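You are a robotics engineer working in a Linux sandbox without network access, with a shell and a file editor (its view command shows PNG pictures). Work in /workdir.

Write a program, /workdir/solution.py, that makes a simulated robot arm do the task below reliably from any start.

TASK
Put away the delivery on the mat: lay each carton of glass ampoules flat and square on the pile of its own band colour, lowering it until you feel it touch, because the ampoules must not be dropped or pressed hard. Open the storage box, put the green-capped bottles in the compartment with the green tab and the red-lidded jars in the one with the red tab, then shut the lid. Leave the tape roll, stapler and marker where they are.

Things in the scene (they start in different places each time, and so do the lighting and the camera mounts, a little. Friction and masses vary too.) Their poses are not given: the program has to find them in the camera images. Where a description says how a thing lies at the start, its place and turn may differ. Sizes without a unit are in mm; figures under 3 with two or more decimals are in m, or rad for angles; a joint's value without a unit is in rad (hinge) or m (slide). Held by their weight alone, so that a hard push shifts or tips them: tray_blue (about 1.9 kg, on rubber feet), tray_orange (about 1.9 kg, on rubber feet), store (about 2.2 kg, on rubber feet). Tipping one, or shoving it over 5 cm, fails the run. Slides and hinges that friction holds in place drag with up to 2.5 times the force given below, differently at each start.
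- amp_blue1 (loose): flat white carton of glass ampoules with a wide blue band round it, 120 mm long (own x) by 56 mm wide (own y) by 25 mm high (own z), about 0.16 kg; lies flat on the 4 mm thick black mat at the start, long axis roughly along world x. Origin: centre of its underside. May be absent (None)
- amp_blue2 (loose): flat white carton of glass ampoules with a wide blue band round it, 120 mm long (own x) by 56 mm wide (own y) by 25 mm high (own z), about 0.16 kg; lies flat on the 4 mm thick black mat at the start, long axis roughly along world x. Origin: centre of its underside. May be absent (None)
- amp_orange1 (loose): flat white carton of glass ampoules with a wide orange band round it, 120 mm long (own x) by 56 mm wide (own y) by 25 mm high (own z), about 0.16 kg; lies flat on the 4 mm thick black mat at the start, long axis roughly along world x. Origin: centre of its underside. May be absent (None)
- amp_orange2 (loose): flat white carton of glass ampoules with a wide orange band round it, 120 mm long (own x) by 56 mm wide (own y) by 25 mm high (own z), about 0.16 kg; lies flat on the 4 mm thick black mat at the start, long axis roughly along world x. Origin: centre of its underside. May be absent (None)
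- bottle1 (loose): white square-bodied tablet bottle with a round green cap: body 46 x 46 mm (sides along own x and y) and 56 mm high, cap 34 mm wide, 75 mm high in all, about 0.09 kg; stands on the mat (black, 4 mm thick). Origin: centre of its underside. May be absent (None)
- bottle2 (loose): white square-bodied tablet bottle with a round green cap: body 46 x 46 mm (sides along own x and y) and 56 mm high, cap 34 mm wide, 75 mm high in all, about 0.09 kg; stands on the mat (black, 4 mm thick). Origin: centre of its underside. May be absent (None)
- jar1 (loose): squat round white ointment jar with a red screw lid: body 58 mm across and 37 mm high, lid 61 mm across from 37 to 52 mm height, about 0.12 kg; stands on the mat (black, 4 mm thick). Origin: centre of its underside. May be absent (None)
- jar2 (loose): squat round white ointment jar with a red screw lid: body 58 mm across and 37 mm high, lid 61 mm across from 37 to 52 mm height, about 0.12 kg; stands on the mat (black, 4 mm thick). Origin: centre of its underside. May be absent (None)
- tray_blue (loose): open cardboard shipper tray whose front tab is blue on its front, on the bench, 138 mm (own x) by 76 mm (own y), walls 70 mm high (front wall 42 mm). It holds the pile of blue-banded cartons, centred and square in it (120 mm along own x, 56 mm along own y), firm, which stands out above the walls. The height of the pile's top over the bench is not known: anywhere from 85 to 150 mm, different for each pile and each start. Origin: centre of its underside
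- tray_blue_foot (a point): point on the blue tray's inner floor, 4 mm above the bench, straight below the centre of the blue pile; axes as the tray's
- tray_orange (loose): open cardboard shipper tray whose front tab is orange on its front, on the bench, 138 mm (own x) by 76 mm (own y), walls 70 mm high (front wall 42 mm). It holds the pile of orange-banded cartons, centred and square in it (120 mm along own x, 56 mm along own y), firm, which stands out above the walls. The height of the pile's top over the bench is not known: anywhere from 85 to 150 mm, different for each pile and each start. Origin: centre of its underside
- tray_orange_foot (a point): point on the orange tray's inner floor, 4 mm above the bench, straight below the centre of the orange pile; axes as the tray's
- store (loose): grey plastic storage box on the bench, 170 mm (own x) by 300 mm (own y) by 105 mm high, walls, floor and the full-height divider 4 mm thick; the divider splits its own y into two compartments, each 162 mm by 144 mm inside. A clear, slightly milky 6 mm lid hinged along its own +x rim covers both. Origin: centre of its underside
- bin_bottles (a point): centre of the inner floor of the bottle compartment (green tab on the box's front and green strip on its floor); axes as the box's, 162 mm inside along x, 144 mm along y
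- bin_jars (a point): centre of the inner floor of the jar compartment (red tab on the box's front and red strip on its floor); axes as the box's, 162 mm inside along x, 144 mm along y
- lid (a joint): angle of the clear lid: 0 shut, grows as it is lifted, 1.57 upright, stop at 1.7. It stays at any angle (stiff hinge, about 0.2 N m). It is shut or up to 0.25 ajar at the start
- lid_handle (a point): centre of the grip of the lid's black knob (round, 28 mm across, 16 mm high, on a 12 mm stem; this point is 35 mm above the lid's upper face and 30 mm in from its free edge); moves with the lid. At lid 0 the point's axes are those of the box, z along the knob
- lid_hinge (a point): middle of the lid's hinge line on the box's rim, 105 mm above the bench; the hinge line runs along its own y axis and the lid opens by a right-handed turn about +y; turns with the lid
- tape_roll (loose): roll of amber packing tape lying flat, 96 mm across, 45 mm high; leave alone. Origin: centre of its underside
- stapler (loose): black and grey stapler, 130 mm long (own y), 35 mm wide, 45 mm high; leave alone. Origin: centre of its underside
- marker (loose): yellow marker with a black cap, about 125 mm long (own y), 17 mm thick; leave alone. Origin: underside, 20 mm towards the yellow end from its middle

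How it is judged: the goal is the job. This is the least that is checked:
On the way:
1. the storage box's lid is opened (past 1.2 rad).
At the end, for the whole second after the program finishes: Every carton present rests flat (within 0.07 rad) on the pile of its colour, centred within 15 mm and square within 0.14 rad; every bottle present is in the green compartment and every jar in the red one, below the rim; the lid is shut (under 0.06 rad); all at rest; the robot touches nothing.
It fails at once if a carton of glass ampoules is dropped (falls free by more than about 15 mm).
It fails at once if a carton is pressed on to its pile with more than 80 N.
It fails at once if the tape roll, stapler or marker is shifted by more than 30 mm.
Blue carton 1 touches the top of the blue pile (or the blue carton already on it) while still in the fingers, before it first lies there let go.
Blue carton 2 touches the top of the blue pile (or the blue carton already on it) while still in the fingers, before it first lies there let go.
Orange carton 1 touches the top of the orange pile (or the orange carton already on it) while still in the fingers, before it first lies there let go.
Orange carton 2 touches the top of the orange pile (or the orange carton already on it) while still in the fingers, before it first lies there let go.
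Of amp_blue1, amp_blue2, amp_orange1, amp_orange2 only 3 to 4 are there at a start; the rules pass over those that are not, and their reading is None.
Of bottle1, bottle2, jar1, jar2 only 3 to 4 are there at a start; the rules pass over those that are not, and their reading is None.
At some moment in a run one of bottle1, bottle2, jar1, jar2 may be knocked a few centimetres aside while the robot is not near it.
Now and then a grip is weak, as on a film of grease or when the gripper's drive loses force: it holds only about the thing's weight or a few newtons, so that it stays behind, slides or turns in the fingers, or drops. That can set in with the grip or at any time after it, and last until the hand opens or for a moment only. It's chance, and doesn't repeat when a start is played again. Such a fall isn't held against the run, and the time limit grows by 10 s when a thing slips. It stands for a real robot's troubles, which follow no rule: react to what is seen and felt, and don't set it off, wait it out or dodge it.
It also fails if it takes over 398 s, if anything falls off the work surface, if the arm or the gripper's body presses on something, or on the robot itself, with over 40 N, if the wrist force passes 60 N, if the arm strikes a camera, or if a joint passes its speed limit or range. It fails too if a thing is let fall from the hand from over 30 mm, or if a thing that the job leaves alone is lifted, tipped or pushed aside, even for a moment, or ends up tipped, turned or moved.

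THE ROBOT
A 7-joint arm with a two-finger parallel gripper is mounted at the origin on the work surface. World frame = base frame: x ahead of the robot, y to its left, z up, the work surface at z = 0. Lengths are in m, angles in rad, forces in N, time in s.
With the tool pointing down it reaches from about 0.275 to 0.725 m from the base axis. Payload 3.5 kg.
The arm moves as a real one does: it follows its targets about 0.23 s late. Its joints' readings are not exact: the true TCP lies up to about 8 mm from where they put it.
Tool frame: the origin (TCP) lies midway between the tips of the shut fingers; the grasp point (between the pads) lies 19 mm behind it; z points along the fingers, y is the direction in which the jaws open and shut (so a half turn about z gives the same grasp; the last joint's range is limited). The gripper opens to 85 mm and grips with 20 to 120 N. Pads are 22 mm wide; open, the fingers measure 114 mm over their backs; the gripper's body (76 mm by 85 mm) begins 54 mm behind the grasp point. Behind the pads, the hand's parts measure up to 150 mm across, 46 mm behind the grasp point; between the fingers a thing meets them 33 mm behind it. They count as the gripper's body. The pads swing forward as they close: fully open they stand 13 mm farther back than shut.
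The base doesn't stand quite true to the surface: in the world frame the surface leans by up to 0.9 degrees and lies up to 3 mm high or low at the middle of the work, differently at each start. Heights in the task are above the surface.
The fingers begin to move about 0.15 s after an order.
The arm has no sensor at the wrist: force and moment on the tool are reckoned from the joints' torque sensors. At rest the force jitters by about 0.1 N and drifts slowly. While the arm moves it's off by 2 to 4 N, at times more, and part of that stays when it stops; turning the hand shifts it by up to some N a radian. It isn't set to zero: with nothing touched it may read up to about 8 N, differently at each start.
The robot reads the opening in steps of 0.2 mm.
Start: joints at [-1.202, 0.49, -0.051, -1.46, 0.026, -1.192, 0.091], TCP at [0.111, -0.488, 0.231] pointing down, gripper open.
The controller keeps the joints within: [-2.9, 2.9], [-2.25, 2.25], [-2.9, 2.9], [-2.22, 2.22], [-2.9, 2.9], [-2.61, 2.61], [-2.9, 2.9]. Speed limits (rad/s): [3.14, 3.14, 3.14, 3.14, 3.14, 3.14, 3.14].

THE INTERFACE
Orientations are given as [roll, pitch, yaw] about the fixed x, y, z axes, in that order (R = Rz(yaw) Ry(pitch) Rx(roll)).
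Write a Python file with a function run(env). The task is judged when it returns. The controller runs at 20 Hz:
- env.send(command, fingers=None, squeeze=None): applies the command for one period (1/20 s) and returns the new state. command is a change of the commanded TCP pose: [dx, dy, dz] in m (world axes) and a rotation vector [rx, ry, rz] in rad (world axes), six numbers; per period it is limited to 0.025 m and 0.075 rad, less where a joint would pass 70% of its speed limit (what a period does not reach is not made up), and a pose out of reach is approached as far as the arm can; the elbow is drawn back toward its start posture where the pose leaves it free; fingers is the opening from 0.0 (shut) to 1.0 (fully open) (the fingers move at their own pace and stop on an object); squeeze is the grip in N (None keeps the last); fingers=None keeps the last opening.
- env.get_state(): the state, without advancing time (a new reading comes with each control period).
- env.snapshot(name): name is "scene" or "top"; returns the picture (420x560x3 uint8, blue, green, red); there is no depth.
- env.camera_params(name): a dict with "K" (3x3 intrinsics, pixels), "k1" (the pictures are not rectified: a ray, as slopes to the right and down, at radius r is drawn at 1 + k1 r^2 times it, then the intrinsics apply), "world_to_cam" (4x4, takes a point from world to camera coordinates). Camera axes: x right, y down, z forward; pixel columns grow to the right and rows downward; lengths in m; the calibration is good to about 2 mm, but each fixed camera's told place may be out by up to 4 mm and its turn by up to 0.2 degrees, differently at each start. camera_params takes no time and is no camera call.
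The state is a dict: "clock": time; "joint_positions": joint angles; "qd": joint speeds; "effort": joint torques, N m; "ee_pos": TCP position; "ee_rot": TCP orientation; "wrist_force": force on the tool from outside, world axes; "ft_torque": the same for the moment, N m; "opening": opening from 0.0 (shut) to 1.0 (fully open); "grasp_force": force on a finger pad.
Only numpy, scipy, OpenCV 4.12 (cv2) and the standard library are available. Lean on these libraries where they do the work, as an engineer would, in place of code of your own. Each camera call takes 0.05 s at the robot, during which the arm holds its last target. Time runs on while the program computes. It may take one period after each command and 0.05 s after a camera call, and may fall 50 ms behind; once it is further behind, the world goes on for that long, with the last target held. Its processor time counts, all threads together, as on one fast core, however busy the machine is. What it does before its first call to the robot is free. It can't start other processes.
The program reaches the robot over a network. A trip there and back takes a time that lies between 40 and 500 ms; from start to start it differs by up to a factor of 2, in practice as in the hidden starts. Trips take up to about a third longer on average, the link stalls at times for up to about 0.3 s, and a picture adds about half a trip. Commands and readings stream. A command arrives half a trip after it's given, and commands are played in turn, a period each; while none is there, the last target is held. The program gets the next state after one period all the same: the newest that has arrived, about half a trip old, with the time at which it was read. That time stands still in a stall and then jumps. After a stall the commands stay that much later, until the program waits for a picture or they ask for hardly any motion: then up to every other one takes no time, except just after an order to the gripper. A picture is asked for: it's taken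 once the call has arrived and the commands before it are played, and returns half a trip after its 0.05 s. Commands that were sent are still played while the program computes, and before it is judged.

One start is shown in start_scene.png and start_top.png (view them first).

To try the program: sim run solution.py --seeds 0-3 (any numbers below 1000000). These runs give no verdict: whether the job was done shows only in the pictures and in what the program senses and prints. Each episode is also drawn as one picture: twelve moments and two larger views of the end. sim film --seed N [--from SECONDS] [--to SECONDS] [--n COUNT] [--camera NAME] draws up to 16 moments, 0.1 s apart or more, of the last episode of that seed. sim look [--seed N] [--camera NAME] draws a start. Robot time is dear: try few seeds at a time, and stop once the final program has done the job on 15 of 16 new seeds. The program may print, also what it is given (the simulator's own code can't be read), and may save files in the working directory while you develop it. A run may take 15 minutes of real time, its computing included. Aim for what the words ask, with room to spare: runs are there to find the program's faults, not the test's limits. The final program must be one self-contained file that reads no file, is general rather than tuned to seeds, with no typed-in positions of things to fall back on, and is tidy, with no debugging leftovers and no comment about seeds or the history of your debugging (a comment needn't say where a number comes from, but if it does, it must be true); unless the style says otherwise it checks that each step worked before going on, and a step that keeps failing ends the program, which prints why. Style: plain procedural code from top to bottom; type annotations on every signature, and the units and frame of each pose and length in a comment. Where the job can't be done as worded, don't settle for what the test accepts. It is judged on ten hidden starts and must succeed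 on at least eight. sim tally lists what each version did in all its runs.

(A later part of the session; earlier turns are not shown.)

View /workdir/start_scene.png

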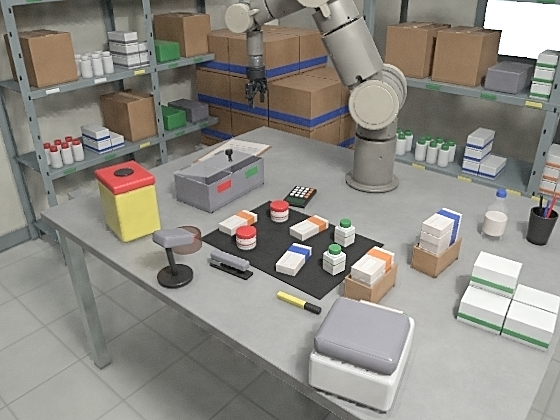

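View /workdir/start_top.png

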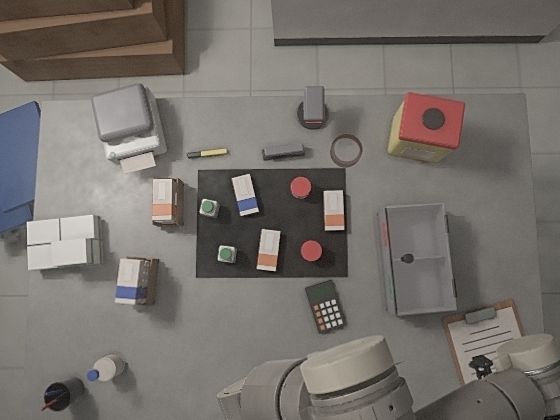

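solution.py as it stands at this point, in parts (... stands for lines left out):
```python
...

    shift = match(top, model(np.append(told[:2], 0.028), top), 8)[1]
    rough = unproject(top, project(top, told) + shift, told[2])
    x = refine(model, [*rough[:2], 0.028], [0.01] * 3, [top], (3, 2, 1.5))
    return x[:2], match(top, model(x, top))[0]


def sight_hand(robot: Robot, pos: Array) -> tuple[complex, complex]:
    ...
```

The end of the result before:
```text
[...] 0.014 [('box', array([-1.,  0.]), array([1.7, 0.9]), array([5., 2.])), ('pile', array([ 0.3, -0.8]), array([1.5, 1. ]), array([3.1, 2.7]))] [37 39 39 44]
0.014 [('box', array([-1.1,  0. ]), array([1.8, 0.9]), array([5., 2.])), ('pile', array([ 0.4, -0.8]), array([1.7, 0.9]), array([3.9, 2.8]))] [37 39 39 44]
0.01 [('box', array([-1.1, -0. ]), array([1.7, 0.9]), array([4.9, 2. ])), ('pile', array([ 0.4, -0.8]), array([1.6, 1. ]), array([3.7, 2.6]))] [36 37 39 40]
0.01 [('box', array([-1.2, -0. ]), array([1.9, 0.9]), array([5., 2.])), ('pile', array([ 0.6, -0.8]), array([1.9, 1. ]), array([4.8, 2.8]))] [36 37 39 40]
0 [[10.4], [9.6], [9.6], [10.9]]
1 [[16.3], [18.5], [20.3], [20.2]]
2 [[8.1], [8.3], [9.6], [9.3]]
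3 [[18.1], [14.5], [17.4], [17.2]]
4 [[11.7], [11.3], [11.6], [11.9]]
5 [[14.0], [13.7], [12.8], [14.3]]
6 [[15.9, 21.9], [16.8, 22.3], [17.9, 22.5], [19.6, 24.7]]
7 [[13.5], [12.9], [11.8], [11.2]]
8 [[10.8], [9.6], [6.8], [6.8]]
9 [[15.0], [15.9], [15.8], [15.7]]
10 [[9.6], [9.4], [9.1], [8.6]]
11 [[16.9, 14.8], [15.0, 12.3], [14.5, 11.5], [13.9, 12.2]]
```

```bash
cd /workdir; python3 - <<'E'
exec(open('ed.py').read())
rep('''    x = refine(model, [*rough[:2], 0.028], [0.01] * 3, [top], (3, 2, 1.5))
''','''    x = refine(model, [*rough[:2], 0.028], [0.01] * 3, [top], (3, 2, 1.5))
    x = refine(model, [*x[:2], 0.018], [0.01, 0.01, 0.004], [top], (1.5, 1.5))  # again, clear of the wider links
''')
save()
E
sed -n 1,215p solution.py; awk 'length>120{print FILENAME": "FNR": "length}' solution.py
```

```bash
cd /workdir; sed -n '310,$p' solution.py | head -460
```

```bash
cd /workdir; sed -n '770,$p' solution.py
```

```text
"""Put away the delivery: bottles and jars into the storage box, cartons on to their piles.

Units are m, rad, N and s throughout; picture coordinates are in pixels. Frames:
  arm    what the robot reports and is commanded in (the task's world frame, as the joints read it)
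  bench  the world as the top camera sees it, levelled so that z = 0 is the work surface
  own    fixed to a thing, origin at the centre of its underside
  tool   origin at the TCP, z along the fingers, y along the jaws
Positions and rotations are in the bench frame unless a comment says otherwise.
"""

import itertools
from dataclasses import dataclass, field
from typing import Any, Callable, NamedTuple, Sequence

import cv2
import numpy as np
from scipy.ndimage import maximum_filter
from scipy.optimize import least_squares
from scipy.spatial.transform import Rotation

Array = np.ndarray
Pose = tuple[Array, Array]  # position (m) and rotation matrix

PERIOD = 0.05  # s
UP = np.array([0.0, 0.0, 1.0])
FULL_OPENING = 0.085  # m
SQUEEZE = 20.0  # N; light, so that a held thing slides in the pads before it is pressed hard
TRAVEL_HEIGHT = 0.32  # m, TCP over the bench; clears the open lid
EASY_REACH = 0.66  # m from the base axis; farther out the tool leans to bring the wrist in
FAR_REACH = 0.705  # m; the same where a lean would cost room in the box
WRIST_TO_TCP = 0.36  # m
SHOW_TILT = 0.52  # rad from straight down at which the top camera sees the fingertips past the wrist
BUMP = 34.0  # N on the tool that means it has run into something
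TRIES = 5

MAT_THICKNESS = 0.004  # m
CARTON_HEIGHT = 0.025  # m
CLUTTER_HEIGHT = 0.045  # m, of the tallest things that are to be left alone
RIM = 0.105  # m over the bench
BOX_FLOOR = 0.004  # m over the bench
HINGE = np.array([0.085, 0.0, RIM])  # m, box's own frame
KNOB = np.array([-0.140, 0.0, 0.041])  # m from the hinge, in the lid's axes
LID_OPEN = 1.62  # rad

# Weights on (Y, Cr, Cb) that give a positive step from outside to inside an outline.
BRIGHT = (1.0, 0.0, 0.0)
DARK = (-1.0, 0.0, 0.0)
TINT = {"blue": (0.0, -0.9, 2.8), "orange": (0.0, 2.55, -1.62), "red": (0.0, 2.9, -0.9), "green": (0.0, -3.8, -1.6)}
GOOD_MATCH = 0.35  # least score, out of 1, at which an outline counts as a thing
FAINT_MATCH = 0.18  # the same for what is known to be there, but may be washed out by glare


class Trouble(Exception):
    """A step did not work; it can be tried again."""


class Slipped(Trouble):
    """The held thing has left the fingers."""


class GiveUp(Exception):
    """The job cannot go on."""


class View(NamedTuple):
    name: str
    image: Array  # Y, Cr, Cb, white-balanced
    K: Array  # pixels
    k1: float
    pose: Array  # 4x4, bench to camera, m


class Part(NamedTuple):
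    """A convex solid or face whose outline shows in a picture."""
    corners: Array  # m
    shade: tuple[float, float, float] | None  # None: a grey edge of either sign


class Outline(NamedTuple):
    """Sample points on outlines, each a share of the way from one corner to the next."""
    first: Array
    second: Array
    share: Array
    normal: Array  # outward, in the picture
    shade: Array  # three weights and an either-sign flag


class Shape(NamedTuple):
    """One way for a kind of thing to rest, and how to grip it then. Lengths in m, own frame."""
    name: str
    colour: str
    parts: list[Part]  # the coloured part comes first
    yaws: Array  # turns about z worth trying, rad
    width: float  # between the pads
    tips: float  # height of the fingertips when gripping
    jaw_step: float  # rad; the jaws close along own y, or turned from it by a multiple of this


class Thing(NamedTuple):
    shape: Shape
    pos: Array  # m, centre of the underside
    yaw: float  # rad
    score: float  # how well its outline shows in the top picture


class Box(NamedTuple):
    pos: Array  # m, centre of the underside
    yaw: float  # rad
    lid: float  # rad
    red_side: int  # sign of own y at the red compartment


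class Obstacle(NamedTuple):
    footprint: Array  # m, convex polygon in x, y
    top: float  # m over the bench


class Grasp(NamedTuple):
    pose: Pose  # of the tool
    yaw: float  # rad, of the tool's x
    opening: float  # m, while coming down
    room: float  # m, smallest gap from the hand to anything else


class Layout(NamedTuple):
    mat: Obstacle
    box: Box
    piles: dict[str, Thing]  # by band colour
    containers: list[Thing]  # the bottles and jars
    cartons: list[Thing]
    clutter: list[Obstacle]


@dataclass
class Robot:
    env: Any
    state: dict
    pos: Array  # m, commanded TCP, arm frame
    rot: Array  # commanded tool rotation, arm frame
    level: Array = field(default_factory=lambda: np.eye(3))  # turns bench axes into arm axes
    to_arm: Array = field(default_factory=lambda: np.eye(4))  # affine, bench to arm, m
    cameras: dict = field(default_factory=dict)  # name: 4x4, bench to camera, m
    holding: float = 0.0  # m, width of the thing in the fingers; 0 if there is none


# ---------------------------------------------------------------- geometry

def turn(axis: str, angle: float) -> Array:
    return cv2.Rodrigues(np.eye(3)["xyz".index(axis)] * float(angle))[0]


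def wrap(angle: float, period: float) -> float:
    """The equivalent of an angle (rad) that lies nearest to zero."""
    return (angle + period / 2) % period - period / 2


def block(xs: Sequence[float], ys: Sequence[float], zs: Sequence[float]) -> Array:
    """Corners (m) of a cuboid, or of a rectangle if one list has a single value."""
    return np.array(list(itertools.product(xs, ys, zs)), float)


def drum(radius: float, zs: Sequence[float]) -> Array:
    """Corners (m) of a cylinder about z."""
    angles = np.linspace(0, 2 * np.pi, 20, endpoint=False)
    return np.array([(radius * np.cos(a), radius * np.sin(a), z) for a in angles for z in zs])


def placed(parts: Sequence[Part], rot: Array, pos: Sequence[float]) -> list[Part]:
    return [Part(part.corners @ rot.T + pos, part.shade) for part in parts]


def parts_of(thing: Thing) -> list[Part]:
    return placed(thing.shape.parts, turn("z", thing.yaw), thing.pos)


def pointing_down(yaw: float, lean: float = 0.0) -> Array:
    """Tool rotation with its x along yaw; lean (rad) tips it about the jaw axis, fingers forward."""
    return turn("z", yaw) @ turn("y", -lean) @ turn("x", np.pi)


# ---------------------------------------------------------------- models of the things (m, own frames)

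def carton_parts(colour: str, zs: Sequence[float]) -> list[Part]:
    return [Part(block((-0.045, -0.015), (-0.028, 0.028), zs), TINT[colour]),
            Part(block((-0.060, 0.060), (-0.028, 0.028), zs), BRIGHT)]


ANY_YAW = np.arange(0, 2 * np.pi, np.pi / 20)
BOTTLE_PARTS = [Part(drum(0.017, (0.062, 0.075)), TINT["green"]),
                Part(np.vstack([block((-0.023, 0.023), (-0.023, 0.023), (0, 0.052)), drum(0.017, (0.061,))]), BRIGHT)]
JAR_PARTS = [Part(drum(0.0305, (0.037, 0.052)), TINT["red"]), Part(drum(0.029, (0, 0.037)), BRIGHT)]
BOTTLES = [
    Shape("bottle", "green", BOTTLE_PARTS, ANY_YAW[:10], 0.034, 0.060, np.pi / 12),
    Shape("lying bottle", "green", placed(BOTTLE_PARTS, turn("y", np.pi / 2), (-0.0375, 0, 0.023)),
          ANY_YAW, 0.046, 0.032, np.pi),
]
JARS = [
    Shape("jar", "red", JAR_PARTS[:1], ANY_YAW[:1], 0.061, 0.038, np.pi / 12),
    Shape("lying jar", "red", placed(JAR_PARTS, turn("x", np.pi / 2), (0, 0.026, 0.030)), ANY_YAW, 0.052, 0.034, np.pi),
]
CARTONS = {colour: Shape("carton", colour, carton_parts(colour, (0, CARTON_HEIGHT)), ANY_YAW, 0.056, 0.007, np.pi)
           for colour in ("blue", "orange")}
# Of a pile only the top face is modelled; as a Thing, its position is the centre of that face.
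PILES = {colour: Shape("pile", colour, carton_parts(colour, (0,)), ANY_YAW, 0.056, 0.0, np.pi) for colour in CARTONS}


def knob_parts(box: Box) -> list[Part]:
    own = placed([Part(drum(0.014, (-0.008, 0.008)) + KNOB, DARK)], turn("y", box.lid), HINGE)
    return placed(own, turn("z", box.yaw), box.pos)


def box_parts(box: Box, view: View) -> list[Part]:
    """The edges of the box that a camera sees, without the lid."""
    if view.name == "top":
        own = [Part(block((-0.085, 0.085), (-0.150, 0.150), (RIM,)), None)]
solution.py: 362: 126
solution.py: 386: 121
solution.py: 445: 122
solution.py: 453: 122
solution.py: 546: 123
solution.py: 966: 124
solution.py: 980: 125
solution.py: 1086: 124
solution.py: 1089: 121
```

```text
                    for v, l, seen, weight in edges]
            return np.concatenate(gaps + [0.3 * trial])

        change = least_squares(misfit, change, loss="cauchy", f_scale=0.5, max_nfev=6).x
    return guess + change * spread


def colour_spots(view: View, colour: str, z: float) -> list[Array]:
    """Pixels where a colour peaks and that, taken to be at height z (m), lie in the arm's field of work."""
    hue = np.array(TINT[colour][1:]) / np.linalg.norm(TINT[colour])
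    strength = view.image[..., 1:] @ hue - 2 * np.abs(view.image[..., 1:] @ (hue[1], -hue[0]))
    strength = cv2.GaussianBlur(np.maximum(strength, 0), (0, 0), 2.5)
    peaks = np.argwhere((strength > 3) & (strength == maximum_filter(strength, 11)))[:, ::-1]
    points = [unproject(view, peak, z) for peak in peaks]
    return [peak for peak, p in zip(peaks, points) if p[0] > 0.15 and 0.25 < np.hypot(*p[:2]) < 0.82]


def shows_colour(view: View, thing: Thing) -> bool:
    """Whether the middle of a thing's coloured part has the hue that it should."""
    corners = parts_of(thing)[0].corners
    pixels = project(view, 0.35 * corners + 0.65 * corners.mean(axis=0)).astype(np.float32)
    chroma = np.median(cv2.remap(view.image, pixels[None], None, cv2.INTER_LINEAR)[0, :, 1:], axis=0)
    off_hue = np.angle(complex(*chroma) / complex(*TINT[thing.shape.colour][1:]))  # rad
    return np.linalg.norm(chroma) > 11 and abs(off_hue) < (0.15 if thing.shape.colour in ("red", "orange") else 0.35)


# ---------------------------------------------------------------- finding things

def dark_rectangles(top: View) -> list[tuple[float, ...]]:
    """Guesses at the mat from the large dark patches: centre x, y (m), yaw (rad), length and width (m)."""
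    light, guesses = top.image[..., 0], []
    for share in (0.45, 0.6, 0.75):
        dark = cv2.morphologyEx((light < share * np.median(light)).astype(np.uint8), cv2.MORPH_OPEN, np.ones((2, 2)))
        cv2.drawContours(dark, cv2.findContours(dark, cv2.RETR_EXTERNAL, cv2.CHAIN_APPROX_SIMPLE)[0], -1, 1, cv2.FILLED)
        for size in (3, 17):  # pixels; the larger cuts off shadows and neighbours
            patches = cv2.morphologyEx(dark, cv2.MORPH_OPEN, np.ones((size, size)))
            for blob in cv2.findContours(patches, cv2.RETR_EXTERNAL, cv2.CHAIN_APPROX_SIMPLE)[0]:
                hull = np.float32([unproject(top, pixel, MAT_THICKNESS)[:2] for pixel in cv2.convexHull(blob)[:, 0]])
                centre, sides, degrees = cv2.minAreaRect(hull)
                if min(sides) > 0.2 and centre[0] > 0.25 and np.hypot(*centre) < 0.75:
                    guesses.append((*centre, np.radians(degrees), *sides))
    return guesses


def find_bench(robot: Robot, top: View, scene: View) -> Obstacle:
    """Set up the bench frame from the mat's outline in both pictures, and return the mat."""
    def model(x: Array, view: View) -> list[Part]:
        # x: centre x, y (m), yaw, length, width (m), lean about x and y, the scene camera's error across its view (m)
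        slab = Part(block((-x[3] / 2, x[3] / 2), (-x[4] / 2, x[4] / 2), (0, MAT_THICKNESS)), DARK)
        error = x[7:] @ view.pose[:2, :3] * (view.name == "scene")
        return placed([slab], turn("x", x[5]) @ turn("y", x[6]) @ turn("z", x[2]), np.append(x[:2], 0) + error)

    fits = [refine(model, [*guess, 0, 0, 0, 0], [0.01] * 9, [top, scene], (6, 3, 1.5, 1.5)) for guess in dark_rectangles(top)]
    scores = [np.mean([match(view, model(x, view))[0] for view in (top, scene)]) for x in fits]
    if max(scores, default=0.0) < GOOD_MATCH:
        raise Trouble("the mat is not to be seen")
    x = fits[int(np.argmax(scores))]
    centre = np.append(x[:2], 0)
    robot.level = turn("x", x[5]) @ turn("y", x[6])
    robot.to_arm[:3] = np.column_stack([robot.level, centre - robot.level @ centre])
    scene_pose = scene.pose.copy()
    scene_pose[:2, 3] += x[7:]
    robot.cameras = {"top": top.pose @ robot.to_arm, "scene": scene_pose @ robot.to_arm}
    return Obstacle(cv2.boxPoints((x[:2], x[3:5], np.degrees(x[2]))), MAT_THICKNESS)


def fit_thing(thing: Thing, views: Sequence[View]) -> Thing:
    """Refine a thing's place and turn; with two views its height too."""
    def model(x: Array, view: View) -> list[Part]:
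        return placed(thing.shape.parts, turn("z", x[3]), x[:3])

    x = refine(model, [*thing.pos, thing.yaw], [0.01, 0.01, 0.01 * (len(views) - 1), 0.1], views)
    return Thing(thing.shape, x[:3], x[3], match(views[0], model(x, views[0]))[0])


def find_things(top: View, shapes: Sequence[Shape], z: float, least: float = GOOD_MATCH) -> list[Thing]:
    """The things of one colour, taken to rest at height z (m), whose every part scores at least as given; best first."""
    found = []
    for pixel in colour_spots(top, shapes[0].colour, z + 0.03):
        trials = []
        for shape in shapes:
            mark = shape.parts[0].corners.mean(axis=0)
            for yaw in shape.yaws:
                rot = turn("z", yaw)
                score, shift = match(top, placed(shape.parts, rot, unproject(top, pixel, z + mark[2]) - rot @ mark), 6)
                trials.append(Thing(shape, unproject(top, pixel + shift, z + mark[2]) - rot @ mark, yaw, score))
        best = max(trials, key=lambda thing: thing.score)
        if best.score > 0.8 * GOOD_MATCH and shows_colour(top, best):
            found.append(fit_thing(best, [top]))
    things: list[Thing] = []
    for thing in sorted(found, key=lambda thing: -thing.score):
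        whole = all(match(top, [part])[0] > least for part in parts_of(thing))
        if whole and all(np.linalg.norm(thing.pos - other.pos) > 0.035 for other in things):
            things.append(thing)
    return things


def find_height(thing: Thing, top: View, scene: View, heights: Array) -> tuple[Thing, float]:
    """Slide a thing along the top camera's ray to the height (m) where the scene camera sees it best."""
    pixel = project(top, thing.pos)
    trials = [thing._replace(pos=unproject(top, pixel, z)) for z in heights]
    scores = [match(scene, parts_of(trial), 1)[0] for trial in trials]
    return fit_thing(trials[int(np.argmax(scores))], [top, scene]), max(scores)


def on_its_support(thing: Thing, top: View, scene: View) -> Thing:
    """Raise a thing if the scene camera clearly shows that it has come to rest on, or half on, a carton."""
    pixel = project(top, thing.pos)
    trials = [thing._replace(pos=unproject(top, pixel, thing.pos[2] + share * CARTON_HEIGHT)) for share in (0, 0.5, 1)]
    scores = [match(scene, parts_of(trial)[:1], 1)[0] for trial in trials]
    return trials[int(np.argmax(scores))] if max(scores) > max(0.45, scores[0] + 0.2) else thing


def find_pile(colour: str, top: View, scene: View, mat: Obstacle) -> Thing:
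    for face in find_things(top, [PILES[colour]], 0.12, FAINT_MATCH):
        if distance_to(mat, face.pos) > 0:
            pile, score = find_height(face, top, scene, np.arange(0.075, 0.162, 0.003))
            if score > 0.25:
                return pile
    raise Trouble(f"the {colour} pile is not to be seen")


def fit_box(box: Box, top: View, scene: View) -> Box:
    """Refine the box's place and find its lid's angle from the knob."""
    def with_values(x: Array) -> Box:
        return Box(np.append(x[:2], 0), x[2], x[3], box.red_side)

    def model(x: Array, view: View) -> list[Part]:
        return box_parts(with_values(x), view) + 3 * knob_parts(with_values(x))  # the knob is the crispest mark

    x = refine(lambda x, view: box_parts(with_values(x), view), [*box.pos[:2], box.yaw, 0], [0.01, 0.01, 0.05, 0],
               [top, scene], (5, 2.5, 1.5))
    x[3] = max(np.arange(0, 1.72, 0.02),
               key=lambda lid: sum(match(v, knob_parts(with_values(x)._replace(lid=lid)), 1)[0] for v in (top, scene)))
    box = with_values(refine(model, x, [0.01, 0.01, 0.05, 0.05], [top, scene]))
    if match(scene, box_parts(box, scene))[0] < 0.25 or max(match(v, knob_parts(box), 1)[0] for v in (top, scene)) < 0.35:
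        raise Trouble("the box or its knob is not to be seen")
    return box


def find_box(top: View, scene: View) -> Box:
    """Search for the box round each red spot that could be its tab."""
    trials = []
    for pixel, side, yaw in itertools.product(colour_spots(scene, "red", 0.075), (1, -1), np.arange(-np.pi, np.pi, 0.06)):
        tab = turn("z", yaw) @ (-0.086, 0.075 * side, 0.075)  # m from the box's origin
        box = Box(unproject(scene, pixel, tab[2]) - tab, yaw, 0.0, side)
        if (scene.pose[:3, :3] @ turn("z", yaw))[2, 0] > 0.2:  # the front faces the camera
            score, shift = match(scene, box_parts(box, scene), 2)
            trials.append((score, box._replace(pos=unproject(scene, pixel + shift, tab[2]) - tab)))
    if not trials:
        raise Trouble("the box's red tab is not to be seen")
    return fit_box(max(trials, key=lambda trial: trial[0])[1], top, scene)


def compartment_of(box: Box, pos: Array) -> str | None:
    """The tab colour of the compartment that a position (m) lies in."""
    own = turn("z", -box.yaw) @ (pos - box.pos)
    if abs(own[0]) > 0.081 or abs(own[1]) > 0.146:
        return None
    return "red" if own[1] * box.red_side > 0 else "green"


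def compartment_y(box: Box, colour: str) -> float:
    """Own y (m) of the middle of the compartment with a tab colour."""
    return 0.074 * box.red_side * (1 if colour == "red" else -1)


# ---------------------------------------------------------------- room for the hand

def obstacle(corners: Array) -> Obstacle:
    return Obstacle(cv2.convexHull(corners[:, :2].astype(np.float32))[:, 0], corners[:, 2].max())


def thing_obstacles(things: Sequence[Thing]) -> list[Obstacle]:
    found = [obstacle(part.corners) for thing in things for part in parts_of(thing)]
    tray = block((-0.069, 0.069), (-0.038, 0.038), (0.070,))  # m, own frame
    return found + [obstacle(tray @ turn("z", thing.yaw).T + thing.pos * (1, 1, 0))
                    for thing in things if thing.shape.name == "pile"]


def clutter_obstacles(top: View, known: Sequence[Obstacle]) -> list[Obstacle]:
    """Small dark or coloured things on the bare bench, such as the tape roll and the stapler, all taken as tall."""
    light = top.image[..., 0]
    odd = (light < 0.65 * cv2.morphologyEx(light, cv2.MORPH_CLOSE, np.ones((25, 25)))).astype(np.uint8)
    odd[np.linalg.norm(top.image[..., 1:], axis=2) > 7] = 1
    for item in known:
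        corners = np.array([(*xy, z) for xy in item.footprint for z in (0, item.top)])
        hull = cv2.convexHull(np.int32(np.round(project(top, corners))))
        cv2.fillConvexPoly(odd, hull, 0)
        cv2.polylines(odd, [hull], True, 0, 4)
    blobs = cv2.findContours(odd, cv2.RETR_EXTERNAL, cv2.CHAIN_APPROX_SIMPLE)[0]
    hulls = [cv2.convexHull(blob)[:, 0] for blob in blobs if 7 < min(cv2.minAreaRect(blob)[1]) < 50]  # pixels
    return [Obstacle(np.float32([unproject(top, pixel, CLUTTER_HEIGHT / 2)[:2] for pixel in hull]), CLUTTER_HEIGHT)
            for hull in hulls]


def box_obstacles(box: Box, compartment: str | None = None) -> list[Obstacle]:
    """The box as a solid block or, from inside a compartment, its four walls, the open lid on top of one."""
    if compartment is None:
        solids = [block((-0.085, 0.085), (-0.150, 0.150), (RIM,))]  # m, own frame
    else:
        y = compartment_y(box, compartment)
        solids = [block((-0.3, -0.081), (-0.3, 0.3), (RIM,)), block((0.081, 0.3), (-0.3, 0.3), (RIM + 0.170,)),
                  block((-0.3, 0.3), (y - 0.3, y - 0.072), (RIM,)), block((-0.3, 0.3), (y + 0.072, y + 0.3), (RIM,))]
    return [obstacle(solid @ turn("z", box.yaw).T + box.pos) for solid in solids]


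def distance_to(item: Obstacle, pos: Array) -> float:
    """Level distance (m) from a position to a footprint; negative inside it."""
    return -cv2.pointPolygonTest(item.footprint, (float(pos[0]), float(pos[1])), True)


def gap_between(first: Obstacle, second: Obstacle) -> float:
    """Level gap (m) between two footprints; negative if they overlap."""
    return min(distance_to(a, point) for a, b in ((first, second), (second, first))
               for point in (*b.footprint, b.footprint.mean(axis=0)))


def tip_setback(opening: float) -> float:
    """How far (m) the fingertips stand behind the TCP at an opening (m): they swing on 57.5 mm links."""
    return 0.0572 - np.sqrt(0.0575**2 - (opening / 2 - 0.0057) ** 2)


def hand_room(pose: Pose, opening: float, obstacles: Sequence[Obstacle]) -> float:
    """The smallest gap (m) between the obstacles and the hand, at a tool pose and an opening (m)."""
    pad, back = opening / 2, tip_setback(opening)
    layers = [  # m, tool frame: half width in x, inner and outer y, distance behind the TCP
        (0.011, pad, pad + 0.008, back),  # fingertips
        (0.014, pad, pad + 0.015, back + 0.030),  # backs of the fingers
        (0.020, 0.0, pad + 0.033, back + 0.045),  # knuckles
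        (0.038, 0.0, 0.043, 0.076),  # body
        (0.020, 0.0, 0.066, 0.090),  # drive links
    ]
    points = np.concatenate([block((-x, 0, x), np.outer((-1, 1), np.linspace(inner, outer, 3)).ravel(), (-behind,))
                             for x, inner, outer, behind in layers]) @ pose[1].T + pose[0]
    near = [item for item in obstacles if distance_to(item, pose[0]) < 0.11]
    return min((distance_to(item, point) for item in near for point in points if point[2] < item.top + 0.003), default=0.1)


def lean_for(pos: Array, reach: float = EASY_REACH) -> float:
    """The lean (rad) that keeps the wrist within a reach (m) of the base axis with the TCP at a position (m)."""
    return float(np.clip((np.hypot(*pos[:2]) - reach) / (0.8 * WRIST_TO_TCP), 0, 0.25))


# ---------------------------------------------------------------- moving and feeling

def step(robot: Robot, pos: Array, rot: Array) -> None:
    """Command a pose (m, arm frame) for one period."""
    command = np.concatenate([pos - robot.pos, Rotation.from_matrix(rot @ robot.rot.T).as_rotvec()])
    robot.state = robot.env.send(command)
    robot.pos, robot.rot = pos, rot
    if opening_of(robot) < robot.holding - 0.012:
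        robot.holding = 0.0
        raise Slipped("it slipped out of the fingers")


def hold(robot: Robot, duration: float) -> None:
    for _ in range(round(duration / PERIOD)):
        step(robot, robot.pos, robot.rot)


def opening_of(robot: Robot) -> float:
    """m between the pads."""
    return robot.state["opening"] * FULL_OPENING


def force_of(robot: Robot) -> Array:
    """N on the tool, arm axes, with the sensor's unknown offset."""
    return np.asarray(robot.state["wrist_force"])


def bench_pose(robot: Robot, measured: bool = False) -> Pose:
    """The commanded or the measured tool pose."""
    pos, rot = robot.pos, robot.rot
    if measured:
        pos, rot = robot.state["ee_pos"], Rotation.from_euler("xyz", robot.state["ee_rot"]).as_matrix()
    return np.linalg.solve(robot.to_arm, np.append(pos, 1))[:3], robot.level.T @ rot


def arm_pose(robot: Robot, pose: Pose) -> Pose:
    return robot.to_arm[:3] @ np.append(pose[0], 1), robot.level @ pose[1]


def follow(robot: Robot, path: Sequence[Pose]) -> None:
    """Play poses (m, arm frame), one per period; after a bump, go back a little."""
    for count, pose in enumerate(path):
        step(robot, *pose)
        if count > 10 and np.linalg.norm(force_of(robot)) > BUMP:  # earlier readings date from before this path
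            for earlier in path[max(count - 16, 0):count][::-1]:
                step(robot, *earlier)
            raise Trouble("the hand ran into something")


def move(robot: Robot, waypoints: Sequence[Pose], speed: float = 0.45) -> None:
    """Go through waypoints along straight, eased and slightly overlapping legs; speed is the peak, m/s."""
    legs, (pos, rot), end, last = [], (robot.pos, robot.rot), 0.0, 0.0
    for next_pos, next_rot in (arm_pose(robot, waypoint) for waypoint in waypoints):
        shift, spin = next_pos - pos, Rotation.from_matrix(next_rot @ rot.T).as_rotvec()
        length = np.linalg.norm(shift)
        angle = np.linalg.norm(spin)
        swing = abs(np.angle(complex(*next_pos[:2]) / complex(*pos[:2])))  # rad about the base axis
        duration = max(np.pi / 2 * max(length / speed, angle / 1.1, (angle + swing) / 1.4), 2.2 * np.sqrt(length), 0.1)
        begin = end - 0.3 * min(last, duration)
        legs.append((begin, duration, shift, spin))
        pos, rot, end, last = next_pos, next_rot, begin + duration, duration
    path = []
    for time in np.arange(PERIOD, end + PERIOD, PERIOD):
        pos, rot = robot.pos, robot.rot
        for begin, duration, shift, spin in legs:
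            share = (1 - np.cos(np.pi * np.clip((time - begin) / duration, 0, 1))) / 2
            pos, rot = pos + share * shift, cv2.Rodrigues(share * spin)[0] @ rot
        path.append((pos, rot))
    follow(robot, path)


def settle(robot: Robot) -> bool:
    """Wait for the arm to arrive. If it stops elsewhere, take that pose as the commanded one and return False."""
    track = []
    while len(track) < 60:
        hold(robot, PERIOD)
        pos, rot = arm_pose(robot, bench_pose(robot, measured=True))
        if np.linalg.norm(force_of(robot)) > BUMP:
            step(robot, pos + 0.004 * UP, rot)
            hold(robot, 0.6)
            raise Trouble("the hand ran into something")
        track.append(pos)
        gap, twist = np.linalg.norm(pos - robot.pos), Rotation.from_matrix(rot @ robot.rot.T).magnitude()
        if gap < 0.0015 and twist < 0.01:
            return True
        if len(track) > 26 and np.linalg.norm(pos - track[-10]) < 0.0004:
            break
    robot.pos, robot.rot = pos, rot
    return False


def arrive(robot: Robot, waypoints: Sequence[Pose], speed: float = 0.45) -> None:
    """Move, and make sure that the hand has come to the last waypoint."""
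    move(robot, waypoints, speed)
    for _ in range(2):
        if settle(robot):
            return
        move(robot, waypoints[-1:], 0.1)
    if np.linalg.norm(bench_pose(robot, measured=True)[0] - waypoints[-1][0]) > 0.004:
        raise Trouble("the arm cannot reach there")


def overhead(pose: Pose) -> Pose:
    """A pose at travel height above a given one, drawn in toward the base as far as reach requires."""
    return np.append(pose[0][:2] * min(1.0, 0.62 / np.hypot(*pose[0][:2])), TRAVEL_HEIGHT), pose[1]


def route(robot: Robot, goal: Pose) -> list[Pose]:
    """Waypoints over everything on the bench, and round the base, to a goal."""
    here = bench_pose(robot)
    start, end = overhead(here), overhead(goal)
    clear = np.append(here[0][:2], max(here[0][2], 0.16))
    waypoints = [(clear, here[1]), start, end, goal]
    middle = (start[0] + end[0]) / 2
    if np.hypot(*middle[:2]) < 0.32:
        waypoints.insert(2, (np.append(middle[:2] * 0.42 / np.hypot(*middle[:2]), TRAVEL_HEIGHT), start[1]))
    return waypoints


def look(robot: Robot, side: int) -> tuple[View, View]:
    """Swing the arm out of the cameras' way, to the left (1) or the right (-1), and take both pictures."""
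    move(robot, route(robot, (np.array([0.13, 0.44 * side, TRAVEL_HEIGHT]), pointing_down(0.3 * side))))
    hold(robot, 0.2)
    return take_view(robot, "top"), take_view(robot, "scene")


def order_fingers(robot: Robot, opening: float) -> None:
    """Start the fingers toward an opening (m)."""
    robot.holding = 0.0
    robot.state = robot.env.send(np.zeros(6), fingers=opening / FULL_OPENING, squeeze=SQUEEZE)


def open_fingers(robot: Robot, opening: float) -> None:
    order_fingers(robot, opening)
    for _ in range(40):
        hold(robot, PERIOD)
        if abs(opening_of(robot) - opening) < 0.002:
            return
    raise Trouble("the fingers do not open")


def grip(robot: Robot, width: float) -> None:
    """Close on a thing of a width (m), and check that it is there."""
    order_fingers(robot, 0.0)
    step(robot, robot.pos + 0.001 * UP, robot.rot)  # the pads swing forward as they close
    firm = 0
    for _ in range(40):
        hold(robot, PERIOD)
        firm = firm + 1 if robot.state["grasp_force"] > 0.5 * SQUEEZE else 0
        if firm == 4:
            break
    if firm < 4 or abs(opening_of(robot) - width) > 0.005:
        raise Trouble(f"poor grip: {opening_of(robot) * 1000:.0f} mm wide, {robot.state['grasp_force']:.0f} N")
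    robot.holding = opening_of(robot)


def feel_down(robot: Robot, stages: Sequence[tuple[float, float]], heading: Array = -UP) -> float | None:
    """Lower the hand until it meets something firm; return the TCP's height (m) then, or None if nothing came.

    Each stage is a distance (m) and a speed (m/s). The force reading wanders by a few newtons, so the hand stops
    at a quick rise, and that is a touch if a clear push is still there once the arm is at rest.
    """
    down = robot.level @ heading
    start = force_of(robot)[2]
    recent, clock = [start], -1.0
    for distance, speed in stages:
        while distance > 0:
            advance = speed * PERIOD * (robot.state["clock"] > clock)  # none while the link stalls
            clock = robot.state["clock"]
            step(robot, robot.pos + advance * down, robot.rot)
            distance -= advance
            recent = recent[-15:] + [force_of(robot)[2]]
            free = min(np.median(recent[:6]), start + 3)
            if recent[-1] - free > 4:
                lead = (robot.pos - robot.state["ee_pos"]) @ down
                step(robot, robot.pos - max(lead - 0.0007, 0) * down, robot.rot)
                hold(robot, 0.6)
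                if force_of(robot)[2] - free > 8:
                    return bench_pose(robot, measured=True)[0][2]
                recent = [force_of(robot)[2]]
    return None


def report(robot: Robot, text: str) -> None:
    print(f"{robot.state['clock']:3.0f} s: {text}")


def attempt(robot: Robot, what: str, action: Callable[[], Any]) -> Any:
    """Do a step, starting it afresh after trouble; give up if it keeps failing."""
    for _ in range(TRIES):
        try:
            return action()
        except Trouble as trouble:
            report(robot, f"{what}: {trouble}")
            reason = trouble
    raise GiveUp(f"{what} failed {TRIES} times, the last time because {reason}")


def withdraw(robot: Robot, opening: float, rise: float = 0.07) -> None:
    """Open to a width (m) and back the hand straight up (m)."""
    open_fingers(robot, opening)
    pos, rot = bench_pose(robot)
    move(robot, [(pos + rise * UP, rot)], 0.25)


# ---------------------------------------------------------------- calibrating the arm against the cameras

def calibrate_height(robot: Robot, mat: Obstacle, obstacles: Sequence[Obstacle]) -> None:
    """Touch a free spot of the mat with the shut fingers."""
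    centre = np.append(mat.footprint.mean(axis=0), MAT_THICKNESS)
    rot = pointing_down(0.0)
    offsets = np.arange(-0.16, 0.161, 0.02)
    spots = [spot for spot in centre + block(offsets, offsets, (0,)) if distance_to(mat, spot) < -0.03]
    spot = max(spots, key=lambda p: min(hand_room((p, rot), 0.0, obstacles), 0.035) - 0.05 * np.linalg.norm(p - centre))
    order_fingers(robot, 0.0)
    arrive(robot, route(robot, (spot + 0.10 * UP, rot)))
```

```text
    arrive(robot, [(spot + 0.015 * UP, rot)], 0.15)
    met = feel_down(robot, [(0.032, 0.003)])
    move(robot, [(spot + 0.10 * UP, rot)])
    if met is None:
        raise Trouble("the mat was not felt")
    robot.to_arm[2, 3] += met - MAT_THICKNESS
    report(robot, f"mat felt {(met - MAT_THICKNESS) * 1000:.1f} mm above where it was seen")


def find_fingertips(top: View, pose: Pose) -> tuple[Array, float]:
    """The x, y (m) at which the shut fingertips show when the arm tells a tool pose, and how well they show."""
    told, rot = pose

    def model(x: Array, view: View) -> list[Part]:
        # x: the TCP's x, y (m), and the length of finger (m) that shows dark, which varies with the light
        return placed([Part(block((-0.011, 0.011), (-0.005, 0.005), (-x[2], 0)), DARK)], rot, (x[0], x[1], told[2]))

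    shift = match(top, model(np.append(told[:2], 0.028), top), 8)[1]
    rough = unproject(top, project(top, told) + shift, told[2])
    x = refine(model, [*rough[:2], 0.028], [0.01] * 3, [top], (3, 2, 1.5))
    x = refine(model, [*x[:2], 0.018], [0.01, 0.01, 0.004], [top], (1.5, 1.5))  # again, clear of the wider links
    return x[:2], match(top, model(x, top))[0]


def sight_hand(robot: Robot, pos: Array) -> tuple[complex, complex]:
    """Show the shut fingertips to the top camera at a position (m); return their seen and told x + iy (m)."""
    side, sightings = np.sign(pos[1]), []
    for swing in (0.0, 0.35, 0.7):  # rad; a turn takes the glare off the fingers
        goal = (pos, turn("z", swing * side) @ turn("x", -SHOW_TILT * side) @ pointing_down(0.0))
        arrive(robot, [goal] if sightings else route(robot, goal))
        top = take_view(robot, "top")
        hold(robot, PERIOD)
        pose = bench_pose(robot, measured=True)
        sightings.append((*find_fingertips(top, pose), pose[0][:2]))
        if sightings[-1][1] > GOOD_MATCH:
            break
    seen, score, told = max(sightings, key=lambda sighting: sighting[1])
    if score < FAINT_MATCH:
        raise Trouble("the fingertips are not to be seen")
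    report(robot, f"fingertips seen {np.round((seen - told) * 1000, 1)} mm from their told place")
    return complex(*seen), complex(*told)


def calibrate_sideways(robot: Robot, mat: Obstacle, box: Box) -> None:
    """Sight the hand against plain ground on both sides of the work, and fit a shift, a turn and a scale."""
    beside_mat = np.array([mat.footprint[:, 0].min() - 0.045, mat.footprint[:, 1].max() - 0.07, 0.17])  # m
    wrist_y = abs(box.pos[1]) + WRIST_TO_TCP * np.sin(SHOW_TILT)
    over_box = np.array([min(box.pos[0] - 0.04, np.sqrt(0.68**2 - wrist_y**2)), box.pos[1], 0.23])  # m
    (seen1, told1), (seen2, told2) = (sight_hand(robot, pos) for pos in (beside_mat, over_box))
    factor = (told2 - told1) / (seen2 - seen1)
    shift = told1 - factor * seen1
    if abs(factor - 1) > 0.035:
        raise Trouble("the two sightings disagree")
    correction = np.eye(4)
    correction[:2] = [[factor.real, -factor.imag, 0, shift.real], [factor.imag, factor.real, 0, shift.imag]]
    robot.to_arm = robot.to_arm @ correction


# ---------------------------------------------------------------- the lid

def knob_grasp(box: Box, lid: float) -> Pose:
    """The tool pose that holds the knob at a lid angle (rad).

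    The jaw axis is fixed in the lid and the knob pivots about it, so the hand stays nearly upright. Where the box
    stands far out, that axis is skewed to the hinge, which leans the wrist toward the base as the lid rises.
    """
    to_bench = turn("z", box.yaw)
    farthest = box.pos + to_bench @ (HINGE + turn("y", LID_OPEN) @ KNOB)
    skew = np.clip((np.hypot(*farthest[:2]) - 0.60) / 0.27, 0, 0.55) * np.sign(farthest @ to_bench[:, 1])
    jaw = to_bench @ turn("y", lid) @ turn("z", skew) @ (0.0, 1.0, 0.0)
    fingers = jaw * jaw[2] - UP
    fingers /= np.linalg.norm(fingers)
    across = np.cross(jaw, fingers)
    rot = np.column_stack([across, jaw, fingers])
    if (to_bench @ (0.0, 1.0, 0.0)) @ np.cross(box.pos, UP) < 0:  # the half turn that suits the last joint
        rot = rot @ turn("z", np.pi)
    return box.pos + to_bench @ (HINGE + turn("y", lid) @ KNOB) + 0.016 * fingers, rot


def swing_lid(robot: Robot, box: Box, goal: float) -> None:
    """Take the knob, turn the lid to an angle (rad) and let go. For 0, lower it until it is felt to shut."""
    pos, rot = knob_grasp(box, box.lid)
    order_fingers(robot, 0.060)
    arrive(robot, route(robot, (pos - 0.08 * rot[:, 2], rot)))
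    arrive(robot, [(pos, rot)], 0.1)
    hold(robot, 0.2)
    free, give = force_of(robot), np.zeros(3)  # give: m by which the hand has yielded from the planned arc
    try:
        grip(robot, 0.028)
        end = max(goal, 0.06)
        shares = (1 - np.cos(np.linspace(0, np.pi, 20 + round(80 * abs(end - box.lid))))) / 2
        angles = box.lid + np.append(shares, np.ones(12)) * (end - box.lid)
        for lid, turned in zip(angles[1:], np.abs(np.diff(angles))):
            load = force_of(robot) - free
            if np.linalg.norm(load) > BUMP:
                raise Trouble("the lid resists")
            along = turn("z", box.yaw) @ np.cross((0, 1, 0), turn("y", lid) @ KNOB) / np.linalg.norm(KNOB)
            across = load - (load @ along) * along
            give += 0.0012 * turned * (across - np.clip(across, -1.5, 1.5))  # 1.2 mm per rad and N beyond the noise
            pos, rot = knob_grasp(box, lid)
            step(robot, *arm_pose(robot, (pos + give, rot)))
        if goal == 0 and feel_down(robot, [(0.035, 0.0035)], -along) is None:
            raise Trouble("it was not felt to shut")
    finally:
        open_fingers(robot, 0.060)
        pos, rot = bench_pose(robot)
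        move(robot, [(pos - 0.08 * rot[:, 2], rot)], 0.25)


def set_lid(robot: Robot, box: Box, goal: float, tolerance: float) -> Box:
    """Bring the lid to within a tolerance of an angle (rad), as the cameras see it."""
    for _ in range(TRIES):
        try:
            swing_lid(robot, box, goal)
        except Trouble as trouble:
            report(robot, f"turning the lid: {trouble}")
        box = attempt(robot, "looking at the lid", lambda: fit_box(box, *look(robot, -1)))
        report(robot, f"the lid stands at {box.lid:.3f} rad")
        if abs(box.lid - goal) < tolerance:
            return box
    raise GiveUp(f"the lid would not go to {goal:.2f} rad in {TRIES} tries")


# ---------------------------------------------------------------- picking and placing

def plan_grasp(thing: Thing, yaw: float, lean: float, obstacles: Sequence[Obstacle]) -> Grasp:
    """A grasp with room for the hand; by preference square to the thing and near a wished-for yaw (rad)."""
    shape = thing.shape
    pos = thing.pos + (shape.tips - tip_setback(shape.width)) * UP
    options = []
    for spin, margin in itertools.product(np.arange(0, np.pi - 0.01, shape.jaw_step), (0.012, 0.010, 0.008, 0.006)):
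        swing = wrap(thing.yaw + spin - yaw, np.pi)
        pose, opening = (pos, pointing_down(yaw + swing, lean)), shape.width + 2 * margin  # margin: m from pad to thing
        room = hand_room(pose, opening, obstacles)
        merit = min(room, margin) + 0.2 * min(room, 0.02) - 0.001 * abs(swing) - 0.002 * abs(wrap(spin, np.pi / 2))
        options.append((merit, Grasp(pose, yaw + swing, opening, room)))
    return max(options, key=lambda option: option[0])[1]


def pick(robot: Robot, thing: Thing, grasp: Grasp, scene: View, hover: float) -> None:
    """Grip a thing, after checking from a TCP height of hover (m) that it still is as the scene picture showed."""
    pos, rot = grasp.pose
    order_fingers(robot, grasp.opening)
    arrive(robot, route(robot, (np.append(pos[:2], hover), rot)))
    before, now = (match(view, parts_of(thing)[:1], 1)[0] for view in (scene, take_view(robot, "scene")))
    if before > 0.3 and now < 0.55 * before:
        raise Trouble("it has moved")
    try:
        if grasp.room < 0.003 or thing.shape.name.startswith("lying") or thing.pos[2] > 2 * MAT_THICKNESS:
            arrive(robot, [(pos + 0.032 * UP, rot)], 0.1)
            met = feel_down(robot, [(0.032, 0.006)])
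            if met is not None and met > pos[2] + 0.008:
                raise Trouble("the fingers cannot get down beside it")
        else:
            arrive(robot, [grasp.pose], 0.1)
        grip(robot, thing.shape.width)
    except Trouble:
        withdraw(robot, grasp.opening)
        raise


def set_down(robot: Robot, goal: Pose, width: float) -> None:
    """Lower the held thing, of a width (m), until it is felt to touch near a goal pose, and let go."""
    arrive(robot, [(goal[0] + 0.022 * UP, goal[1])], 0.15)
    met = feel_down(robot, [(0.015, 0.006), (0.021, 0.003)])
    if met is None:  # the hand is well below the goal, so the thing stands there and the pads slide along it
        report(robot, "it slid in the fingers as it was set down")
    else:
        report(robot, f"touch felt {(met - goal[0][2]) * 1000:.1f} mm above the expected height")
    withdraw(robot, width + 0.012)


def deliver(robot: Robot, grasp: Pose, over: Sequence[Array], height: float, goal: Pose) -> None:
    """Carry the held thing at a TCP height (m) over some places (m) and set it down; failing that, put it back."""
    width = robot.holding
    start = (np.append(grasp[0][:2], height), grasp[1])
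    try:
        arrive(robot, [start, *((np.append(pos[:2], height), goal[1]) for pos in over)], 0.4)
        set_down(robot, goal, width)
    except Trouble:
        if robot.holding:
            pos, rot = bench_pose(robot)
            arrive(robot, [(np.append(pos[:2], height), rot), start], 0.2)
            set_down(robot, grasp, width)
        raise


def plan_slot(box: Box, thing: Thing, grasp: Grasp, rot: Array, stored: Sequence[Thing]) -> tuple[Thing, float]:
    """A thing as it will stand in its compartment, put there with a tool rotation, and the room (m) round it.

    The first thing goes to the end farther from the base, into a corner if the hand allows, so that a second fits.
    """
    others = thing_obstacles(stored) + box_obstacles(box, thing.shape.colour)
    turned = thing._replace(pos=np.zeros(3), yaw=thing.yaw + np.arctan2(rot[1, 0], rot[0, 0]) - grasp.yaw)
    own = obstacle(np.concatenate([part.corners for part in parts_of(turned)]))
    options = []
    for x, y in itertools.product((0, -0.01, 0.01, -0.025, 0.025, -0.045), np.arange(-0.042, 0.043, 0.0035)):  # m, own axes
        slot = box.pos + turn("z", box.yaw) @ (x, compartment_y(box, thing.shape.colour) + y, BOX_FLOOR)
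        room = min(gap_between(own._replace(footprint=np.float32(own.footprint + slot[:2])), other) for other in others)
        if room > -0.005:
            pose = (slot + grasp.pose[0] - thing.pos, rot)
            room = min(room, hand_room(pose, thing.shape.width + 0.012, others) - 0.004)
        if stored:
            merit = min(room, 0.02) - 0.02 * abs(x)
        else:
            merit = min(room, 0.006) + 0.3 * min(room, 0.01) + 0.4 * abs(y) - 0.03 * x + 0.01 * np.linalg.norm(slot)
        options.append((merit, turned._replace(pos=slot), room))
    return max(options, key=lambda option: option[0])[1:]


def stow(robot: Robot, thing: Thing, box: Box, stored: Sequence[Thing], obstacles: Sequence[Obstacle], scene: View) -> Thing:
    """Carry one bottle or jar into its compartment, which holds the stored things; return it as it was put."""
    yaw = wrap(box.yaw + np.pi / 2, np.pi)  # the jaws lie along the compartment's longer side
    slot = thing
    for _ in range(2):  # the lean and the slot depend on each other
        lean = max(lean_for(slot.pos), lean_for(thing.pos, FAR_REACH))
        grasp, rot = plan_grasp(thing, yaw, lean, obstacles), pointing_down(yaw, lean)
        slot, room = plan_slot(box, thing, grasp, rot, stored)
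    if room < -0.003:
        raise Trouble("there is no room for it in its compartment")
    pick(robot, thing, grasp, scene, RIM + 0.035)
    above_base = grasp.pose[0][2] - thing.pos[2]  # m from the thing's underside to the TCP
    middle = box.pos + turn("z", box.yaw) @ (0, compartment_y(box, thing.shape.colour), 0)
    entry = slot.pos + 0.18 * (middle - slot.pos)  # it passes the rim a little farther from the walls
    in_front = entry - turn("z", box.yaw) @ (0.11, 0, 0)  # and never passes over the other compartment
    try:
        deliver(robot, grasp.pose, [in_front, entry], RIM + 0.022 + above_base, (slot.pos + above_base * UP, rot))
    except Slipped:
        if compartment_of(box, bench_pose(robot, measured=True)[0]) != thing.shape.colour:
            raise
        report(robot, "it slipped out of the fingers into its compartment")
    return slot


def find_containers(top: View) -> list[Thing]:
    return [thing for shapes in (BOTTLES, JARS) for thing in find_things(top, shapes, MAT_THICKNESS)]


def find_cartons(top: View, piles: Sequence[Thing]) -> list[Thing]:
    """The cartons that are not on a pile."""
    found = [thing for shape in CARTONS.values() for thing in find_things(top, [shape], MAT_THICKNESS)]
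    return [thing for thing in found
            if all(np.linalg.norm(project(top, thing.pos) - project(top, pile.pos)) > 16 for pile in piles)]


def fill_box(robot: Robot, box: Box, piles: Sequence[Thing], clutter: Sequence[Obstacle], count: int) -> None:
    """Stow the bottles, then the jars, looking afresh before each, until count of them are in the box."""
    put: list[Thing] = []  # what the hand has left in the box; it stands in for things not recognised there
    for _ in range(count + TRIES + 1):
        try:
            top, scene = look(robot, -1)
            things = find_containers(top)
            loose = [thing for thing in things if compartment_of(box, thing.pos) != thing.shape.colour]
            if len(things) - len(loose) >= count or (not loose and len(put) >= count):
                return
            if not loose:
                raise Trouble("a bottle or jar cannot be found")
            thing = min(loose, key=lambda thing: (thing.shape.colour == "red", np.linalg.norm(thing.pos - box.pos)))
            seen, left = ([other for other in group if compartment_of(box, other.pos) == thing.shape.colour]
                          for group in (things, put))
            others = [other for other in things if other is not thing] + find_cartons(top, piles) + list(piles)
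            obstacles = thing_obstacles(others) + box_obstacles(box, compartment_of(box, thing.pos)) + list(clutter)
            report(robot, f"stowing a {thing.shape.name}")
            put.append(stow(robot, on_its_support(thing, top, scene), box, seen or left, obstacles, scene))
        except Trouble as trouble:
            report(robot, str(trouble))
    raise GiveUp("stowing the bottles and jars keeps failing")


def stack(robot: Robot, carton: Thing, seat: Thing, clear: float, obstacles: Sequence[Obstacle], scene: View) -> None:
    """Lay a carton on the face of a pile, carrying its underside at a height of clear (m)."""
    yaw, lean = wrap(seat.yaw, np.pi), lean_for(seat.pos)
    grasp = plan_grasp(carton, yaw, lean, obstacles)
    pick(robot, carton, grasp, scene, carton.pos[2] + 0.06)
    above_base = grasp.pose[0][2] - carton.pos[2]  # m from the carton's underside to the TCP
    deliver(robot, grasp.pose, [seat.pos], clear + above_base, (seat.pos + above_base * UP, pointing_down(yaw, lean)))


def raised(pile: Thing, layers: int) -> Thing:
    return pile._replace(pos=pile.pos + layers * CARTON_HEIGHT * UP)


def inspect_pile(pile: Thing, expected: int, top: View, scene: View) -> tuple[int, Thing]:
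    """How many cartons have been added to a pile, and its top face as it lies now.

    The expected number stands where the scene camera cannot see the top.
    """
    faces = [face for face in find_things(top, [pile.shape], raised(pile, expected).pos[2], FAINT_MATCH)
             if np.linalg.norm(face.pos[:2] - pile.pos[:2]) < 0.05]
    if not faces:
        raise Trouble(f"the top of the {pile.shape.colour} pile is not to be seen")
    pixel = project(top, faces[0].pos)
    trials = [faces[0]._replace(pos=unproject(top, pixel, raised(pile, layers).pos[2])) for layers in range(3)]
    scores = [match(scene, parts_of(trial), 1)[0] for trial in trials]
    layers = int(np.argmax(scores)) if max(scores) > 0.4 else expected
    return layers, fit_thing(trials[layers], [top])


def stack_cartons(robot: Robot, piles: dict[str, Thing], fixed: Sequence[Obstacle], counts: dict[str, int]) -> None:
    """Lay the cartons on their piles until all are seen to lie there centred and square.

    The cartons nearest the piles go first, so that none is carried over another.
    """
    aim = {colour: np.zeros(3) for colour in piles}  # m; makes up for the arm's remaining error along the jaws
    laid = {colour: 0 for colour in piles}  # cartons lowered by feel; one that fell on to its pile is laid again
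    side, just_laid = -1, None
    for _ in range(sum(counts.values()) + TRIES + 1):
        try:
            top, scene = look(robot, side)
            side = 1
            loose = find_cartons(top, list(piles.values()))
            layers, faces, askew = {}, {}, []
            for colour, pile in piles.items():
                left = sum(carton.shape.colour == colour for carton in loose)
                layers[colour], faces[colour] = inspect_pile(pile, max(counts[colour] - left, 0), top, scene)
                shift, twist = (faces[colour].pos - pile.pos) * (1, 1, 0), wrap(faces[colour].yaw - pile.yaw, np.pi)
                if layers[colour] and (np.linalg.norm(shift) > 0.008 or abs(twist) > 0.06 or layers[colour] > laid[colour]):
                    askew.append(colour)
                if colour == just_laid:
                    report(robot, f"it lies {np.linalg.norm(shift) * 1000:.1f} mm and {abs(twist):.3f} rad off the pile")
                    jaw = turn("z", pile.yaw)[:, 1]
                    aim[colour] -= np.clip(shift @ jaw, -0.01, 0.01) * jaw
                    just_laid = None
            if askew:
                colour = askew[0]
                report(robot, f"straightening the top carton of the {colour} pile")
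                carton = raised(faces.pop(colour), -1)._replace(shape=CARTONS[colour])
                layers[colour] -= 1
                seat = raised(piles[colour], layers[colour])
                clear = seat.pos[2] + 0.022
            elif layers == counts:
                return
            elif loose:
                carton = min(loose, key=lambda thing: abs(thing.pos[1] - piles[thing.shape.colour].pos[1]))
                loose = [other for other in loose if other is not carton]
                colour, carton = carton.shape.colour, on_its_support(carton, top, scene)
                report(robot, f"taking a carton to the {colour} pile")
                seat = raised(piles[colour], layers[colour])
                clear = max(face.pos[2] for face in faces.values()) + 0.025
            else:
                raise Trouble("a carton cannot be found")
            stack(robot, carton, seat._replace(pos=seat.pos + aim[colour]), clear,
                  thing_obstacles([*loose, *faces.values()]) + list(fixed), scene)
            just_laid, laid[colour] = colour, layers[colour] + 1
        except Trouble as trouble:
            report(robot, str(trouble))
    raise GiveUp("stacking the cartons keeps failing")


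# ---------------------------------------------------------------- the job

def survey(robot: Robot) -> Layout:
    """Find everything from the start pose, where the arm hides nothing."""
    robot.cameras = {}
    top, scene = take_view(robot, "top"), take_view(robot, "scene")
    mat = find_bench(robot, top, scene)
    top, scene = (view._replace(pose=robot.cameras[view.name]) for view in (top, scene))
    box = find_box(top, scene)
    piles = {colour: find_pile(colour, top, scene, mat) for colour in PILES}
    containers, cartons = ([thing for thing in things if distance_to(mat, thing.pos) < 0.06]
                           for things in (find_containers(top), find_cartons(top, list(piles.values()))))
    if not (3 <= len(containers) <= 4 and 3 <= len(cartons) <= 4):
        raise Trouble(f"{len(containers)} bottles and jars and {len(cartons)} cartons are seen on the mat")
    known = thing_obstacles([*containers, *cartons, *piles.values()]) + box_obstacles(box)
    return Layout(mat, box, piles, containers, cartons, clutter_obstacles(top, [mat, *known]))


def run(env: Any) -> None:
    cv2.setNumThreads(1)
    state = env.get_state()
    robot = Robot(env, state, np.array(state["ee_pos"]), Rotation.from_euler("xyz", state["ee_rot"]).as_matrix())
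    try:
        mat, box, piles, containers, cartons, clutter = attempt(robot, "the survey", lambda: survey(robot))
        attempt(robot, "touching the mat", lambda: calibrate_height(robot, mat, thing_obstacles(containers + cartons)))
        attempt(robot, "sighting the hand", lambda: calibrate_sideways(robot, mat, box))
        box = set_lid(robot, box, LID_OPEN, 0.10)
        fill_box(robot, box, list(piles.values()), clutter, len(containers))
        box = set_lid(robot, box, 0.0, 0.04)
        counts = {colour: sum(carton.shape.colour == colour for carton in cartons) for colour in piles}
        stack_cartons(robot, piles, box_obstacles(box) + clutter, counts)
        report(robot, "everything is put away")
    except GiveUp as reason:
        report(robot, f"stopping: {reason}")
```

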